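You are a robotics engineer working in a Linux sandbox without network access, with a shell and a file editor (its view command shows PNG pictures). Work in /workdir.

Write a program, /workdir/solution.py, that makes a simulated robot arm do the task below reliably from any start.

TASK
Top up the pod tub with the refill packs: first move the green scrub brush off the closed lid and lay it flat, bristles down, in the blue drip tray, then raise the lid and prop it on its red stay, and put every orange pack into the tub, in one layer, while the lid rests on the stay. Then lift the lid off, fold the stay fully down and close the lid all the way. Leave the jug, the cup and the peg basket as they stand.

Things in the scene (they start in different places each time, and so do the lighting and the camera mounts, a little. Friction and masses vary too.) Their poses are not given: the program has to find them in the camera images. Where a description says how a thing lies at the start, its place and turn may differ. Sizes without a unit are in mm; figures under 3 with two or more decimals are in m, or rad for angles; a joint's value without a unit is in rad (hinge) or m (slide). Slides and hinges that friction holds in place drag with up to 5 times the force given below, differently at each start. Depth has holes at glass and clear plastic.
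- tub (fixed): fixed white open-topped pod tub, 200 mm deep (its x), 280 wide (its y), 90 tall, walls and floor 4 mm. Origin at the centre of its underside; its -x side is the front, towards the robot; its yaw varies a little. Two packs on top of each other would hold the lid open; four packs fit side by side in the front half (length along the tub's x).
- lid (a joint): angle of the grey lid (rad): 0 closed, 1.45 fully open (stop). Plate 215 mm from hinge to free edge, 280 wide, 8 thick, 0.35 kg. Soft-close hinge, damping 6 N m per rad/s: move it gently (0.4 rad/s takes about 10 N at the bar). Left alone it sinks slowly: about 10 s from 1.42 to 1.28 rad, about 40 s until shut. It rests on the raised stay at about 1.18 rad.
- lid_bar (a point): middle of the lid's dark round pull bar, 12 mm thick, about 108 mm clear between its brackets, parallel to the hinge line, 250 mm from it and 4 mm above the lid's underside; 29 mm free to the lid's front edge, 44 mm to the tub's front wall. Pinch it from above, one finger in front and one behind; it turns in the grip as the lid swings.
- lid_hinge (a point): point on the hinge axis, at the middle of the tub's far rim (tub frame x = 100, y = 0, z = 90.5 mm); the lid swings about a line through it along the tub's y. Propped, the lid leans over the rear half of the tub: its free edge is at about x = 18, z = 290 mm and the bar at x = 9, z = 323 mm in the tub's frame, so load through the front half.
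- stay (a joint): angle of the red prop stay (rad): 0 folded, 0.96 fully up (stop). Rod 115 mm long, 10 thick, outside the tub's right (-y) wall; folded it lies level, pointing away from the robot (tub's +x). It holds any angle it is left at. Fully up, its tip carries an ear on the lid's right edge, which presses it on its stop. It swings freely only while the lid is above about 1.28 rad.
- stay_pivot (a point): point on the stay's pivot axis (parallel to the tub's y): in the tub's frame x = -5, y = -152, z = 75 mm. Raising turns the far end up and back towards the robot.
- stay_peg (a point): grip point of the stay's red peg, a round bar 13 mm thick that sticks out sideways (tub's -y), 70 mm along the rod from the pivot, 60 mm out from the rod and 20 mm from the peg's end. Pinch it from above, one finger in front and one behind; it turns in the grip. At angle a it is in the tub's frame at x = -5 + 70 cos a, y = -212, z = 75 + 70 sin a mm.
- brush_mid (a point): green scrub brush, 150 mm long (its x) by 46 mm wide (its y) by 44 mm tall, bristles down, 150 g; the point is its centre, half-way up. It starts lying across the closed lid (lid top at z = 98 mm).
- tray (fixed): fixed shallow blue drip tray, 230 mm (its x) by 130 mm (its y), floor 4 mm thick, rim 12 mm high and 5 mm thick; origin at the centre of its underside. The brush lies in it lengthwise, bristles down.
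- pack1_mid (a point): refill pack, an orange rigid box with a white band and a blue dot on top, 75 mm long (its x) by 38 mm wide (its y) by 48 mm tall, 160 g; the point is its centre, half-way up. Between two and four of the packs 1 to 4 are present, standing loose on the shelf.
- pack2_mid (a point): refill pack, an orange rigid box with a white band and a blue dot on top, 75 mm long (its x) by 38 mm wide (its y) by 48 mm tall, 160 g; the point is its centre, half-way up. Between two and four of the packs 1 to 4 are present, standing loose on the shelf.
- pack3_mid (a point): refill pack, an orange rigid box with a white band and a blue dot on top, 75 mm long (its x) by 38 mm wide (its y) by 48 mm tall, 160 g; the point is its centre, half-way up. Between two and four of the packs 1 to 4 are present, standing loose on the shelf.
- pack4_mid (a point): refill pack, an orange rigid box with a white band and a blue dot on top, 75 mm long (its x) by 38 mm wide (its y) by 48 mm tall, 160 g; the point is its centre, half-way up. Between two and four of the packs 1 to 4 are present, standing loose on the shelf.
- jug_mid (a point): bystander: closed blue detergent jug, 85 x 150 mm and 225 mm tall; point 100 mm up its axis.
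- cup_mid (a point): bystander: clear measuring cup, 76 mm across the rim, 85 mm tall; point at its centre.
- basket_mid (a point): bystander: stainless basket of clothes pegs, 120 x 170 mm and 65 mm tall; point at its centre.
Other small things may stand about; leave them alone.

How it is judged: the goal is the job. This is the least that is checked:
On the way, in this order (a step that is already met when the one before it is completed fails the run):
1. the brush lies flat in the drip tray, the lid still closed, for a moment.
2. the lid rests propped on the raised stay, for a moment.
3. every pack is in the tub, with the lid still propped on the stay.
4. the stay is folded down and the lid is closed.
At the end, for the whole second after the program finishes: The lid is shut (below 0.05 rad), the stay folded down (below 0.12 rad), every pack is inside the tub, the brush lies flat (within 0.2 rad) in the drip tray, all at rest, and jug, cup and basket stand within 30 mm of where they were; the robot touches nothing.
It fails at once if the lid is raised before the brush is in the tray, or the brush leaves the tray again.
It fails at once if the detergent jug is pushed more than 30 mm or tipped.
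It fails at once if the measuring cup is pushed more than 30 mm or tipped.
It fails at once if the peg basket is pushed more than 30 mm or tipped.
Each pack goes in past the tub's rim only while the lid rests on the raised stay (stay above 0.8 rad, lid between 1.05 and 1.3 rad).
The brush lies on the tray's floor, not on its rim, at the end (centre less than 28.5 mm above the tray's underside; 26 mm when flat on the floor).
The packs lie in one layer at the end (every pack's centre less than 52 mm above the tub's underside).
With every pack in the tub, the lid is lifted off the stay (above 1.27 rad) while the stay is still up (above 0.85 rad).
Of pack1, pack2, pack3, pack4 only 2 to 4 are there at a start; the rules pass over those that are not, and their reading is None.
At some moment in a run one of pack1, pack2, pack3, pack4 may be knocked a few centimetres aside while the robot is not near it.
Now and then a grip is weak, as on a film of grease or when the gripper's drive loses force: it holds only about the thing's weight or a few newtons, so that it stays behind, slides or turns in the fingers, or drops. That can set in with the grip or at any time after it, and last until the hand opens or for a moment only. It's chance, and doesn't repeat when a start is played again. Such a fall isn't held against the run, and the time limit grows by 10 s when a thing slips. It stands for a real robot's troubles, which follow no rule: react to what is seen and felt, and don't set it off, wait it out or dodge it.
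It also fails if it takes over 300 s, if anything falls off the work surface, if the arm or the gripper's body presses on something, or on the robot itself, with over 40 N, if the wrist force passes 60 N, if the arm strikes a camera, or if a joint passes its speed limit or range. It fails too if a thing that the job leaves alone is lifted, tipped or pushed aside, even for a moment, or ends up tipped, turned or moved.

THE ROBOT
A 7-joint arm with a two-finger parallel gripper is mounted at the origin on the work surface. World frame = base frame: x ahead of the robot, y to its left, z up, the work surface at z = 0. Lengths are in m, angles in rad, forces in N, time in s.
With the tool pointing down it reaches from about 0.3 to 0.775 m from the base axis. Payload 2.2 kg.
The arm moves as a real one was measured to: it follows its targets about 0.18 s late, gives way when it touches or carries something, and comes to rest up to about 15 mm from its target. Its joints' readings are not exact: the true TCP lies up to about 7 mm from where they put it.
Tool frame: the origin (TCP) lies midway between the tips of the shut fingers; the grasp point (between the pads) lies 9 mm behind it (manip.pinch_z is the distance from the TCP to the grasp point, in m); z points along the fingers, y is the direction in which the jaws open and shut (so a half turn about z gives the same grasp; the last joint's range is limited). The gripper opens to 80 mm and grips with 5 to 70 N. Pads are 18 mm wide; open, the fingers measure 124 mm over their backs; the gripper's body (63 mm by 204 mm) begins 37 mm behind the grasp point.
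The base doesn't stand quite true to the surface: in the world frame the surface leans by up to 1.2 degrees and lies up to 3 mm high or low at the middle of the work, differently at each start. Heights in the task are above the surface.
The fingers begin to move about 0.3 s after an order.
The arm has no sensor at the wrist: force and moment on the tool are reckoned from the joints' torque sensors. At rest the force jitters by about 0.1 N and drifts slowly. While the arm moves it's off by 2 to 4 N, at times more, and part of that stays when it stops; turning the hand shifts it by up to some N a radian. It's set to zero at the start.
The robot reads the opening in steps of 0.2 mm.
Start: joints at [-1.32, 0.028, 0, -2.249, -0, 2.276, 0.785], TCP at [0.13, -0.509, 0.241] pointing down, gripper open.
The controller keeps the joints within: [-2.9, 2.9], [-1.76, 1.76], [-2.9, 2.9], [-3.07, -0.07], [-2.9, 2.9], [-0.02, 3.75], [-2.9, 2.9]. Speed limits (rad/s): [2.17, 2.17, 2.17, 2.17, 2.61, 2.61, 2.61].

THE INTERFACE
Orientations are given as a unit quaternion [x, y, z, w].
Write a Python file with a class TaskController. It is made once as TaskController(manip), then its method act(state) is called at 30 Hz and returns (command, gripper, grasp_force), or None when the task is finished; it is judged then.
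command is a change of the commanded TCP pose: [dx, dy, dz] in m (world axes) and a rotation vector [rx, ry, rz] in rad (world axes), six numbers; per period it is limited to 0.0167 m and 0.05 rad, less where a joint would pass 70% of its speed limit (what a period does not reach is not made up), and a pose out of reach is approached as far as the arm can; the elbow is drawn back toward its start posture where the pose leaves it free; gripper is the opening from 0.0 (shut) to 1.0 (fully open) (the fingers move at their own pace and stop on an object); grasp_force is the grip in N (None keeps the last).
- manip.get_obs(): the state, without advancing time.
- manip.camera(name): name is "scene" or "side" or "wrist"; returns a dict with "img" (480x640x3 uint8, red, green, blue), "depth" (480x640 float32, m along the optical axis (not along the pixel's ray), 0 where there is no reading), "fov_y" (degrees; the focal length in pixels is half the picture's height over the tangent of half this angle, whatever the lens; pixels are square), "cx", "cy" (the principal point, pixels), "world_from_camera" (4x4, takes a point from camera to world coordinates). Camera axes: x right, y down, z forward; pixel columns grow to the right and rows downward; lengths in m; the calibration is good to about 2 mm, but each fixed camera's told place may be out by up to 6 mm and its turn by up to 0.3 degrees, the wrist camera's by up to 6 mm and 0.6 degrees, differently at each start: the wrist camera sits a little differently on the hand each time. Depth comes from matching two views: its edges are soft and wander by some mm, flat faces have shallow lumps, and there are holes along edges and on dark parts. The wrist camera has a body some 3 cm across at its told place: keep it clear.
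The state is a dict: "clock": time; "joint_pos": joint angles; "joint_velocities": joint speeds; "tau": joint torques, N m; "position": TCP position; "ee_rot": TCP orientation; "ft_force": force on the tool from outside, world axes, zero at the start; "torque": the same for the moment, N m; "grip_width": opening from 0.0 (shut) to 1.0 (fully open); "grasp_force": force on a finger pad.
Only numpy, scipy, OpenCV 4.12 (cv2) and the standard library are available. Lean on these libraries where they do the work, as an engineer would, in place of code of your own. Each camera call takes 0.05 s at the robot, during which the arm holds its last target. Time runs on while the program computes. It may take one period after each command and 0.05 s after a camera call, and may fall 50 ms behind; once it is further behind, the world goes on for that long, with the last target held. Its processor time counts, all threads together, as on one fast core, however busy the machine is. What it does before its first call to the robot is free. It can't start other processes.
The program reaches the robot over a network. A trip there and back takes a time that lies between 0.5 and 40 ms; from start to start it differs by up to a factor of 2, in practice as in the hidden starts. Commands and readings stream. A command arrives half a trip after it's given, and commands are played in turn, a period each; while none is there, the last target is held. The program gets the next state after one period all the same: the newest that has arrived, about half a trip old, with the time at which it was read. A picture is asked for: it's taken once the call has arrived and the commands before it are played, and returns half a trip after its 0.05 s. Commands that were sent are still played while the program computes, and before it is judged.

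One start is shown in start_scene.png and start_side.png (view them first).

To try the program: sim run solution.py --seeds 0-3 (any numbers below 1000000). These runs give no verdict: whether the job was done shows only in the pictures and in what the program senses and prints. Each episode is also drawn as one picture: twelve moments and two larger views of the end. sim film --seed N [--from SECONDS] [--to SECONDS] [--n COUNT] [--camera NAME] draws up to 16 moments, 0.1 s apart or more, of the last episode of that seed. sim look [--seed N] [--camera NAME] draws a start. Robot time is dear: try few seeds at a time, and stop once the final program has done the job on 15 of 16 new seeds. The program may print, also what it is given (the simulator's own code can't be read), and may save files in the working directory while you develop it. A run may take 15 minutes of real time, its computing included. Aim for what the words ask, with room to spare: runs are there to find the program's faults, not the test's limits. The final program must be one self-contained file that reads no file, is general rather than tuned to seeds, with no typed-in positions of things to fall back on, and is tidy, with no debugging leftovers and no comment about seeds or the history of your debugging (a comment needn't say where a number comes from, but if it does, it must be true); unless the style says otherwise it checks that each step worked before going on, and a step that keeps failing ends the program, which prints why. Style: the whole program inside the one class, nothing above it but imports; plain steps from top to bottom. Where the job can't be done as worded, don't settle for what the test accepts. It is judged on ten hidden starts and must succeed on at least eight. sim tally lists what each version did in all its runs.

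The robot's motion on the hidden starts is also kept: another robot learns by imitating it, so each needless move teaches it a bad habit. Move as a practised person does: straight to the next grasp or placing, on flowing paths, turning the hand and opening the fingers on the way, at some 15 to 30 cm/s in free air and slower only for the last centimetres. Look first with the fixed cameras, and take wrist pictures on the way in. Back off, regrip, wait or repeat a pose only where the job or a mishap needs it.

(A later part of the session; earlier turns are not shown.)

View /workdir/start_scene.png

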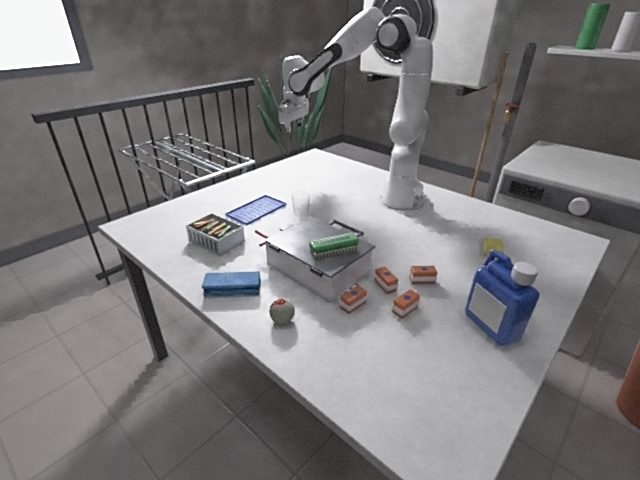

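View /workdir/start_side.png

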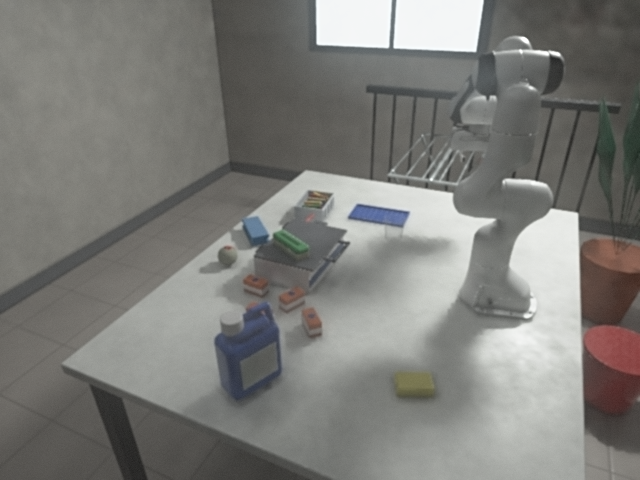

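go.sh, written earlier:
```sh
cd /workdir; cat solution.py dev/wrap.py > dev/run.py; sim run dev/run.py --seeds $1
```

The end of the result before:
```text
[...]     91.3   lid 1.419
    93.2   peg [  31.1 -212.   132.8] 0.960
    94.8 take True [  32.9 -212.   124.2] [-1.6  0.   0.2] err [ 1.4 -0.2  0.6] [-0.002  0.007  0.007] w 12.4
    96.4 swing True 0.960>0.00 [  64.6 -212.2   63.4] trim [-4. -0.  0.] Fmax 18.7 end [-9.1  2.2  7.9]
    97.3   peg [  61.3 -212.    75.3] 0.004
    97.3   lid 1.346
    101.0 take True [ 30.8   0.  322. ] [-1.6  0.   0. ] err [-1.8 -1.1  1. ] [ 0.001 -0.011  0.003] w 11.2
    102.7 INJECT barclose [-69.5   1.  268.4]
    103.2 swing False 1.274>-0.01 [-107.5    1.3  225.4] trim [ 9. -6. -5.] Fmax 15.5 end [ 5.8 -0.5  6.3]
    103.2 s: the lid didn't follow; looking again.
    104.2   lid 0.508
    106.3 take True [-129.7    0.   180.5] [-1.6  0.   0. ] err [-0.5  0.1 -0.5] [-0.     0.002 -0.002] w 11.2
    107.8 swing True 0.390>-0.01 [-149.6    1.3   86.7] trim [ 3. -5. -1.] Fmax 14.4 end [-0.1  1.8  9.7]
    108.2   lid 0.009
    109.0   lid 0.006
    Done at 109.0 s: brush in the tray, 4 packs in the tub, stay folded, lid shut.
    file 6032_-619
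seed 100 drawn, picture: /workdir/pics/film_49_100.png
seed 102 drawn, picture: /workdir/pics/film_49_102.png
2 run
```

```bash
cd /workdir && wc solution.py && sed -n 1,420p solution.py
```

```bash
cd /workdir && sed -n 421,780p solution.py
```

```bash
cd /workdir && sed -n '781,$p' solution.py; cat dev/wrap.py dev/inj.py dev/go.sh dev/ed.py
```

View /workdir/pics/film_49_100.png

```text
 1120  7359 62711 solution.py
import heapq
import itertools

import cv2
import numpy as np
from scipy.optimize import least_squares
from scipy.spatial import KDTree
from scipy.spatial.transform import Rotation


class TaskController:
    """Tops up the pod tub. The job is a generator, run(), that act() advances by one period at a time.

    Places are in the world frame levelled to the work surface. A frame is a 4x4 matrix; a box's frame lies
    in the middle of its top. A pose of the hand is [x, y, z, yaw, pitch, roll] of a frame at the TCP whose
    z runs up the fingers, whose x points to the wrist camera's side and whose y is the jaws' direction.
    """

    PERIOD = 1 / 30
    TRIES = 4
    FAST, BRISK, SLOW = 0.26, 0.17, 0.075
    TURN_RATE, TILT_RATE = 1.33, 0.5
    # The arm's links as modified Denavit-Hartenberg (a, d, sine of the twist), and the TCP's distance from the last.
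    LINKS = ((0, 0.333, 0), (0, 0, -1), (0, 0.316, 1), (0.0825, 0, 1), (-0.0825, 0.384, -1), (0, 0, 1), (0.088, 0, 1))
    TOOL_LENGTH = 0.2192
    JOINT_SPEEDS = np.array([2.17, 2.17, 2.17, 2.17, 2.61, 2.61, 2.61])
    # How the arm was measured to trail its target: a delay and a lag (s), a further lag towards and away
    # from the base (s), and each joint's dead band (rad).
    ARM_DELAY, ARM_LAG, REACH_LAG = 0.173, 0.068, 0.085
    DEAD_BANDS = np.array([0.001, 0.0032, 0.0004, 0.0036, 0.0085, 0.009, 0.017])
    SMOOTHING = np.hanning(13)[1:-1] / np.hanning(13).sum()
    LID_OPEN, LID_PROPPED, STAY_UP = 1.4, 1.18, 0.96
    BRUSH = np.array([0.15, 0.046, 0.044])
    PACK_UPRIGHT = np.array([0.075, 0.038, 0.048])
    PACK_ON_SIDE = np.array([0.075, 0.048, 0.038])
    PACK_ON_END = np.array([0.048, 0.038, 0.075])
    LANES = {2: (-0.034, 0.034), 3: (-0.07, 0.0, 0.07), 4: (-0.096, -0.034, 0.096, 0.034)}
    LEAN = 0.115  # the hand holds a pack leaning by this much, which keeps the wrist off the propped lid
    # Outlines seen from above, as rectangles (x, y, length, width). The lid's has its bar and brackets.
    LID_OUTLINE = ((-0.0075, 0, 0.215, 0.28), (-0.15, 0, 0.012, 0.13),
                   (-0.13, 0.059, 0.04, 0.011), (-0.13, -0.059, 0.04, 0.011))
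    TRAY_OUTLINE = ((0, 0, 0.23, 0.13),)
    # Lowest hue, highest hue, least saturation.
    COLOURS = {"orange": (3, 16, 55), "green": (48, 82, 55), "blue": (106, 126, 50), "red": (170, 5, 70)}

    def __init__(self, manip):
        cv2.setNumThreads(1)
        self.manip = manip
        self.job = None
        self.opening, self.squeeze = 0.08, 40.0
        self.held, self.held_width = None, 0.0
        self.lid, self.stay = 0.0, 0.0
        self.loose, self.stowed, self.bystanders = [], [], np.zeros((0, 3))

    def act(self, state):
        try:
            if self.job is None:
                self.survey(state)
                self.job = self.run()
            self.sense(state)
            next(self.job)
        except StopIteration:
            return None
        except RuntimeError as why:
            print(f"Stopped at {state['clock']:.1f} s: {why}.")
            return None
        return self.command(), self.opening / 0.08, self.squeeze

    # ------------------------------------------------------------------ the job

    def run(self):
        yield from self.move_brush()
        yield from self.set_stay(self.STAY_UP)
        yield from self.load_packs()
        yield from self.set_stay(0.0)
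        yield from self.set_lid(0.0)
        yield from self.settle(0.01)
        self.check_end()

    def survey(self, state):
        """Find the work surface and everything on it, and calibrate the cameras, before anything moves."""
        shots = {name: self.manip.camera(name) for name in ("scene", "side")}
        planes = {name: self.find_surface(shot) for name, shot in shots.items()}
        self.level = self.levelling(np.mean(list(planes.values()), axis=0))
        self.levels = {name: self.levelling(plane) for name, plane in planes.items()}
        views = {name: self.unpack(shot, self.levels[name] @ shot["world_from_camera"], 1)
                 for name, shot in shots.items()}
        self.tub_seen = self.find_tub(views)
        self.tub = self.frame(*np.mean(list(self.tub_seen.values()), axis=0))
        self.views = [self.fixed_view(name, shot) for name, shot in shots.items()]
        self.tray_offset = self.find_tray(self.views)
        self.loose = [pack for pack in self.find_packs(self.views) if self.stands_free(self.views, pack)]
        self.pack_count = len(self.loose)
        if not self.loose:
            raise RuntimeError("no packs are in sight")
        self.bystanders = self.find_bystanders(self.views)
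        self.mount_error = self.calibrate_wrist(state)
        self.start_servo(state)

    def move_brush(self):
        for _ in range(self.TRIES):
            brush = self.find_brush(self.views)
            yaw = min(self.yaws_for(brush), key=lambda y: abs(y - self.goal[3]) + abs(y - self.heading(self.tray())))
            self.opening = 0.072
            grasp, _ = yield from self.choose(self.brush_grasps(brush, yaw), 0.008)
            view = yield from self.approach(grasp)
            self.refine_tub(view)
            brush = self.find_brush([view], brush)
            if not self.bristles_down(view, brush):
                raise RuntimeError("the brush has rolled over and can't be turned back from above")
            if self.brush_lies_in_tray(view, brush):
                yield from self.back_off(0.07, upright=True)
                return
            grasp, _ = yield from self.choose(self.brush_grasps(brush, yaw), 0.008)
            if (yield from self.take(grasp, (0.038, 0.054), 40, (brush, self.BRUSH))):
                over_tray = self.over_tray(brush)
                place, _ = yield from self.choose(self.tray_places(), 0.014)
                if over_tray:
                    carried = ((yield from self.back_off(0.014))
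                               and (yield from self.follow([self.raised(place, 0.02)], self.SLOW)))
                else:
                    carried = ((yield from self.back_off(0.035))
                               and (yield from self.travel(self.raised(place, 0.075))))
                if carried and (yield from self.set_down(place, 0.024)):
                    yield from self.back_off(0.11, upright=True)
                    view = self.wrist_view()
                    if self.brush_lies_in_tray(view, self.find_brush([view])):
                        return
            yield from self.recover("the brush isn't in the tray", 0.07)
        raise RuntimeError("the brush couldn't be laid in the tray")

    def set_lid(self, goal):
        """Swing the lid to an angle by its bar and let go of it there."""
        for _ in range(self.TRIES):
            untouched, coming = self.lid == 0, self.sunk(self.lid, 1.5)
            # Low down, one finger has to fit between the bar and the lid's edge.
            self.opening = np.interp(coming, (0.25, 0.7), (0.023, 0.044))
            view = yield from self.approach(self.pinch(self.bar_at(coming)), 0.07 if untouched else 0.03)
            if untouched:
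                self.refine_tub(view)
            else:
                self.lid = self.sunk(self.bar_angle(view), 1.4)
            # The bar rolls towards the fingertips as the lid rises, so it is taken deeper for that.
            grasp = self.pinch(self.bar_at(self.lid), deeper=0.003 * max(goal - self.lid, 0))
            if ((yield from self.take(grasp, (0.009, 0.016), 45))
                    and (yield from self.swing(self.bar_at, self.lid, goal or -0.01, 0.1))):
                yield from self.release(0.02 if goal else 0.012)
                self.lid = self.lid_angle()
                if abs(self.lid - goal) < 0.055:
                    yield from self.back_off(0.035 if goal else 0.08)
                    return
            yield from self.recover("the lid didn't follow", np.interp(self.pose[2], (0.15, 0.24), (0.023, 0.04)))
            self.lid = self.lid_angle()
            if self.lid < 0.05:
                self.lid = 0.0
                if goal == 0:
                    return
        raise RuntimeError("the lid couldn't be moved")

    def sunk(self, angle, seconds):
        """Where the lid will be after sinking for so long."""
        if self.stay > 0.85 and angle < 1.23:
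            return angle
        return max(angle - 0.065 * np.cos(angle) * seconds, 0.0)

    def set_stay(self, goal):
        """Raise the lid clear of the stay, and swing the stay by its peg before the lid has sunk again."""
        for _ in range(self.TRIES):
            if self.lid < 1.345:
                yield from self.set_lid(self.LID_OPEN)
            self.opening = 0.04
            view = yield from self.approach(self.pinch(self.peg_at(self.stay), 0.2))
            peg, self.stay = self.find_peg(view)
            if ((yield from self.take(self.pinch(peg, 0.2, 0.002 * goal), (0.010, 0.017), 25))
                    and (yield from self.swing(self.peg_at, self.stay, goal, 0.075, 0.006 if goal > 0 else 0.004))):
                yield from self.release(0.024)
                yield from self.back_off(0.09)
                self.stay = self.find_peg(self.wrist_view())[1]
                self.lid = self.lid_angle()
                if abs(self.stay - goal) < 0.08:
                    return
            yield from self.recover("the stay didn't follow", 0.04)
            self.stay = self.find_peg(self.wrist_view())[1]
            self.lid = self.lid_angle()
        raise RuntimeError("the stay couldn't be moved")

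    def load_packs(self):
        self.lid = self.LID_PROPPED
        for _ in range(self.pack_count + 2 * self.TRIES):
            yield from self.count_packs()
            if not self.loose:
                return
            if not (yield from self.load_pack()):
                yield from self.recover("a pack didn't get into the tub", 0.05)
        raise RuntimeError("the packs couldn't all be put into the tub")

    def count_packs(self):
        """List the packs that are still to load; look into the tub if one is unaccounted for."""
        self.loose = [pack for pack in self.find_packs(self.views) if not self.in_tub(pack)]
        if len(self.loose) + len(self.stowed) < self.pack_count:
            yield from self.travel(np.r_[self.apply(self.tub, (-0.075, 0, 0.23)), self.heading(self.tub) + np.pi, 0, 0])
            yield from self.settle(0.01)
            self.look()
            view = self.wrist_view()
            self.stowed = [pack for pack in self.find_packs([view]) if self.in_tub(pack)]
            self.loose = [pack for pack in self.find_packs(self.views + [view]) if not self.in_tub(pack)]
            if not self.loose and len(self.stowed) < self.pack_count:
                raise RuntimeError("a pack is out of sight")
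        self.pack_count = max(self.pack_count, min(len(self.loose) + len(self.stowed), 4))

    def load_pack(self):
        """Take the handiest loose pack and stand it in the tub; false if that went wrong."""
        self.opening = 0.06
        options = heapq.merge(*[self.pack_grasps(pack) for pack in self.loose], key=lambda option: option[0])
        grasp, pack = yield from self.choose(options, 0.008, self.end_grasps(self.loose))
        endwise = self.span(pack, grasp) > 0.06
        self.opening = min(self.span(pack, grasp) + 0.022, 0.08)
        view = yield from self.approach(grasp)
        if endwise:
            yield from self.settle(0.001)
            view = self.wrist_view()
        seen = self.find_packs([view], near=pack[0][:3, 3])
        self.loose = [other for other in self.loose if other is not pack] + seen
        if not seen or self.in_tub(seen[0]):
            return False
        self.opening = 0.08 if endwise else seen[0][1][1] + 0.022
        options = self.end_grasps(seen, grasp) if endwise else self.pack_grasps(seen[0], grasp)
        grasp, pack = yield from self.choose(options, 0.004, self.end_grasps(seen))
        width = self.span(pack, grasp)
        self.opening = min(width + 0.022, 0.08)
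        if not (yield from self.take(grasp, (0.07, 0.079) if width > 0.06 else (0.033, 0.053), 45, pack)):
            return False
        self.loose.pop()
        if width > 0.06:
            return (yield from self.move_into_open())
        yield from self.wait_for_lid()
        place, _ = yield from self.choose(self.tub_places(), 0.003)
        rise = 0.125 + self.tub[2, 3] - self.held_corners(place)[:, 2].min()
        if not ((yield from self.back_off(0.06))
                and (yield from self.travel(self.lifted_out(place, rise)))
                and (yield from self.set_down(place, 0.008))):
            return False
        self.trimming = True
        yield from self.follow([self.lifted_out(place, 0.105)], self.BRISK)
        for pack in self.find_packs([self.wrist_view()], near=place[:3]):
            if self.in_tub(pack) and not self.listed(pack[0], self.stowed):
                self.stowed.append(pack)
        return True

    def move_into_open(self):
        """A pack held by its ends won't fit in its lane: stand it where it can be taken by its sides."""
        bottom = self.held_corners(self.goal)[4:].mean(0)
        spots = self.lattice(np.linspace(-0.2, 0.2, 21), np.linspace(-0.2, 0.2, 21), 0) + bottom * (1, 1, 0)
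        spots[:, 2] = self.tub[2, 3] if bottom[2] > 0.02 else bottom[2]
        balls = self.obstacles(spots)
        gaps = np.linalg.norm(spots[:, None, :2] - balls[:, :2], axis=2) - np.where(balls[:, 2] > 0.065, 0.125, 0.06)
        radius = np.hypot(spots[:, 0], spots[:, 1])
        spots = spots[(gaps.min(1) > 0) & (radius > 0.38) & (radius < 0.7)]
        costs = np.linalg.norm(spots - bottom, axis=1) + 0.3 * np.linalg.norm(spots - self.tub[:3, 3], axis=1)
        place, _ = yield from self.choose(
            ((costs[i], self.standing(spots[i], *self.goal[3:5], 0), None) for i in np.argsort(costs)), 0.012)
        if not ((yield from self.back_off(0.025))
                and (yield from self.travel(self.raised(place, 0.025)))
                and (yield from self.set_down(place, 0.008))):
            return False
        yield from self.back_off(0.06)
        return True

    def wait_for_lid(self):
        """Go on once the lid is on the stay, or so near that it will be by the time the pack gets to the tub."""
        angle, last = self.lid_angle(), np.inf
        for _ in range(40):
            if angle < 1.08:
                raise RuntimeError("the lid has come off the stay")
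            if self.stowed or angle < 1.24 or last - 0.003 < angle < 1.27:
                return
            if last < np.inf:
                yield from self.pause(0.5)
            angle, last = self.lid_angle(self.fixed_view("scene", self.manip.camera("scene"))), angle
        raise RuntimeError("the lid doesn't come down on the stay")

    def check_end(self):
        self.look()
        if self.lid_angle() > 0.05:
            raise RuntimeError("the lid isn't shut")
        if self.find_packs(self.views):
            raise RuntimeError("a pack is left outside the tub")
        print(f"Done at {self.clock:.1f} s: brush in the tray, {len(self.stowed)} packs in the tub, "
              "stay folded, lid shut.")

    # ------------------------------------------------------------------ handling

    def approach(self, grasp, lead=0.06):
        """Come in along the fingers' line towards a grasp and take a wrist picture on the way."""
        yield from self.travel(self.backed(grasp, 0.04 + lead))
        yield from self.follow([self.backed(grasp, 0.04)], self.BRISK)
        return self.wrist_view()

    def take(self, grasp, widths, squeeze, box=None):
        """Go the last centimetres and close the fingers; true if they stop on something of the right width."""
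        hover = self.backed(grasp, 0.035)
        far_off = np.linalg.norm(hover[:3] - self.goal[:3]) > 0.025 or np.abs(hover[3:] - self.goal[3:]).max() > 0.2
        if far_off:
            yield from self.travel(hover)
            yield from self.settle(0.008)
        if widths[0] > 0.06:
            # The open jaws are hardly wider than the thing: line up just above it.
            hover = self.backed(grasp, 0.027)
            yield from self.follow([hover], self.SLOW)
            yield from self.pause(0.4)
            yield from self.settle(0.0008)
        if not (yield from self.descend([hover, grasp], self.SLOW, 0.012, 0.004)):
            return False
        self.opening, self.squeeze = 0.0, squeeze
        last = self.width
        for _ in range(50):
            yield
            if last - self.width > 0.001:
                self.trimming = False
            elif self.pad_force > squeeze / 2 or self.width < 0.002 or not self.trimming:
                break
            last = self.width
        self.trimming = False
        if not widths[0] < self.width < widths[1]:
            return False
        self.held_width = self.width
        if box:
            # The jaws centre the box. Where they hold it wider than it is, it has stayed askew to them.
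            span = self.span(box, grasp)
            askew = np.sign(grasp[5]) * np.clip((self.width - span) / 0.012, 0, abs(grasp[5]))
            in_hand = np.linalg.inv(self.hand_frame(self.pose * (1, 1, 1, 1, 1, 0))) @ box[0]
            in_hand[:3, :3] = Rotation.from_euler("yx", (-self.pose[4], -askew)).as_matrix()
            in_hand[1, 3] = 0
            self.held = (in_hand, box[1] if span == box[1][1] else box[1][[1, 0, 2]])
        return True

    def set_down(self, place, spread):
        """Lower what is held until it stands, and let go; false if it was lost or can't get down."""
        above = self.goal.copy()
        near = place + (above - place) * min(1, 0.025 / np.linalg.norm(above[:3] - place[:3]))
        yield from self.descend([near, place], np.array([self.BRISK, self.SLOW]), 0.005, 0.005)
        if not self.slipped() and self.pose[2] - place[2] > 0.02:
            # Caught on a rim: try a little further from the wrist camera's side, which faces the tub's front.
            aside = -0.012 * np.array([np.cos(place[3]), np.sin(place[3]), 0, 0, 0, 0])
            yield from self.follow([self.raised(self.goal, 0.02) + aside], self.SLOW)
            yield from self.settle(0.003)
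            yield from self.descend([place + aside], self.SLOW, 0.005, 0.005)
        if self.slipped() or self.pose[2] - place[2] > 0.03:
            return False
        yield from self.release(spread)
        return True

    def descend(self, path, speed, ahead, aside):
        """Move down a path, stopping if the hand meets something; true if it gets there.

        The fingers are slow to start, so this returns when the hand is still so far ahead of the end.
        """
        before, end = self.force[2], path[-1]

        def touched():
            return self.force[2] - before > 9

        def arriving():
            x, y, z = self.within(self.hand_frame(end), self.pose[:3])
            return touched() or (z < ahead and np.hypot(x, y) < aside)

        if (yield from self.follow(path, speed, touched)):
            yield from self.settle(0.0, arriving)
        if touched():
            self.halt()
            return np.linalg.norm(self.pose[:3] - end[:3]) < 0.005
        return np.linalg.norm(self.pose[:3] - end[:3]) < ahead + aside

    def swing(self, point_at, start, end, speed, beyond=0.0):
        """Lead a pinched bar along its arc to an angle, or so far beyond it as a stop allows, and slacken.

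        The arm is soft, so the goal is held ahead along the arc's tangent by as much as the drag bends it.
        """
        self.halt()
        offset, sign, before = self.goal[:3] - point_at(start), np.sign(end - start), self.force.copy()
        radius = np.linalg.norm(point_at(0.01) - point_at(0)) / 0.01
        length = abs(end - start) * radius + beyond

        def tangent(distance):
            angle = start + sign * distance / radius
            return sign * (point_at(angle + 0.01) - point_at(angle - 0.01)) / (0.02 * radius)

        led, gone, pace, pull, overdue = 0.0, 0.0, 0.0, 0.012, 0.0
        while length - gone > (0 if beyond else 0.12 * pace) and overdue < 2:
            led = min(led + min(speed, 0.03 + 2 * max(length - led, 0)) * self.PERIOD, length + 0.004)
            overdue += self.PERIOD * (led > length)
            self.goal[:3] = point_at(start + sign * led / radius) + offset + pull * tangent(led)
            yield
            if self.slipped() or np.linalg.norm(self.force - before) > 32:
                self.halt()
                return False
            advance = (self.pose[:3] - offset - point_at(start + sign * gone / radius)) @ tangent(gone)
            gone += advance
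            pace += 0.4 * (advance / self.PERIOD - pace)
            bend = (self.expected + self.trim - self.pose)[:3] @ tangent(gone)
            pull += 0.15 * (np.clip(bend, 0, 0.045) - pull)
            if overdue > 0.4 and pace < 0.004 and length - gone < beyond + 0.002:
                break
        self.halt()
        yield from self.pause(0.07)
        return True

    def release(self, spread):
        """Open the fingers by so much, and look with the fixed cameras while they start to move."""
        width = self.width
        self.trimming = False
        self.opening = min(width + spread, 0.08)
        self.held, self.held_width = None, 0.0
        yield from self.pause(0.1)
        self.look()
        for _ in range(25):
            yield
            if self.width > min(width + 0.0008, self.opening - 0.001):
                break
```

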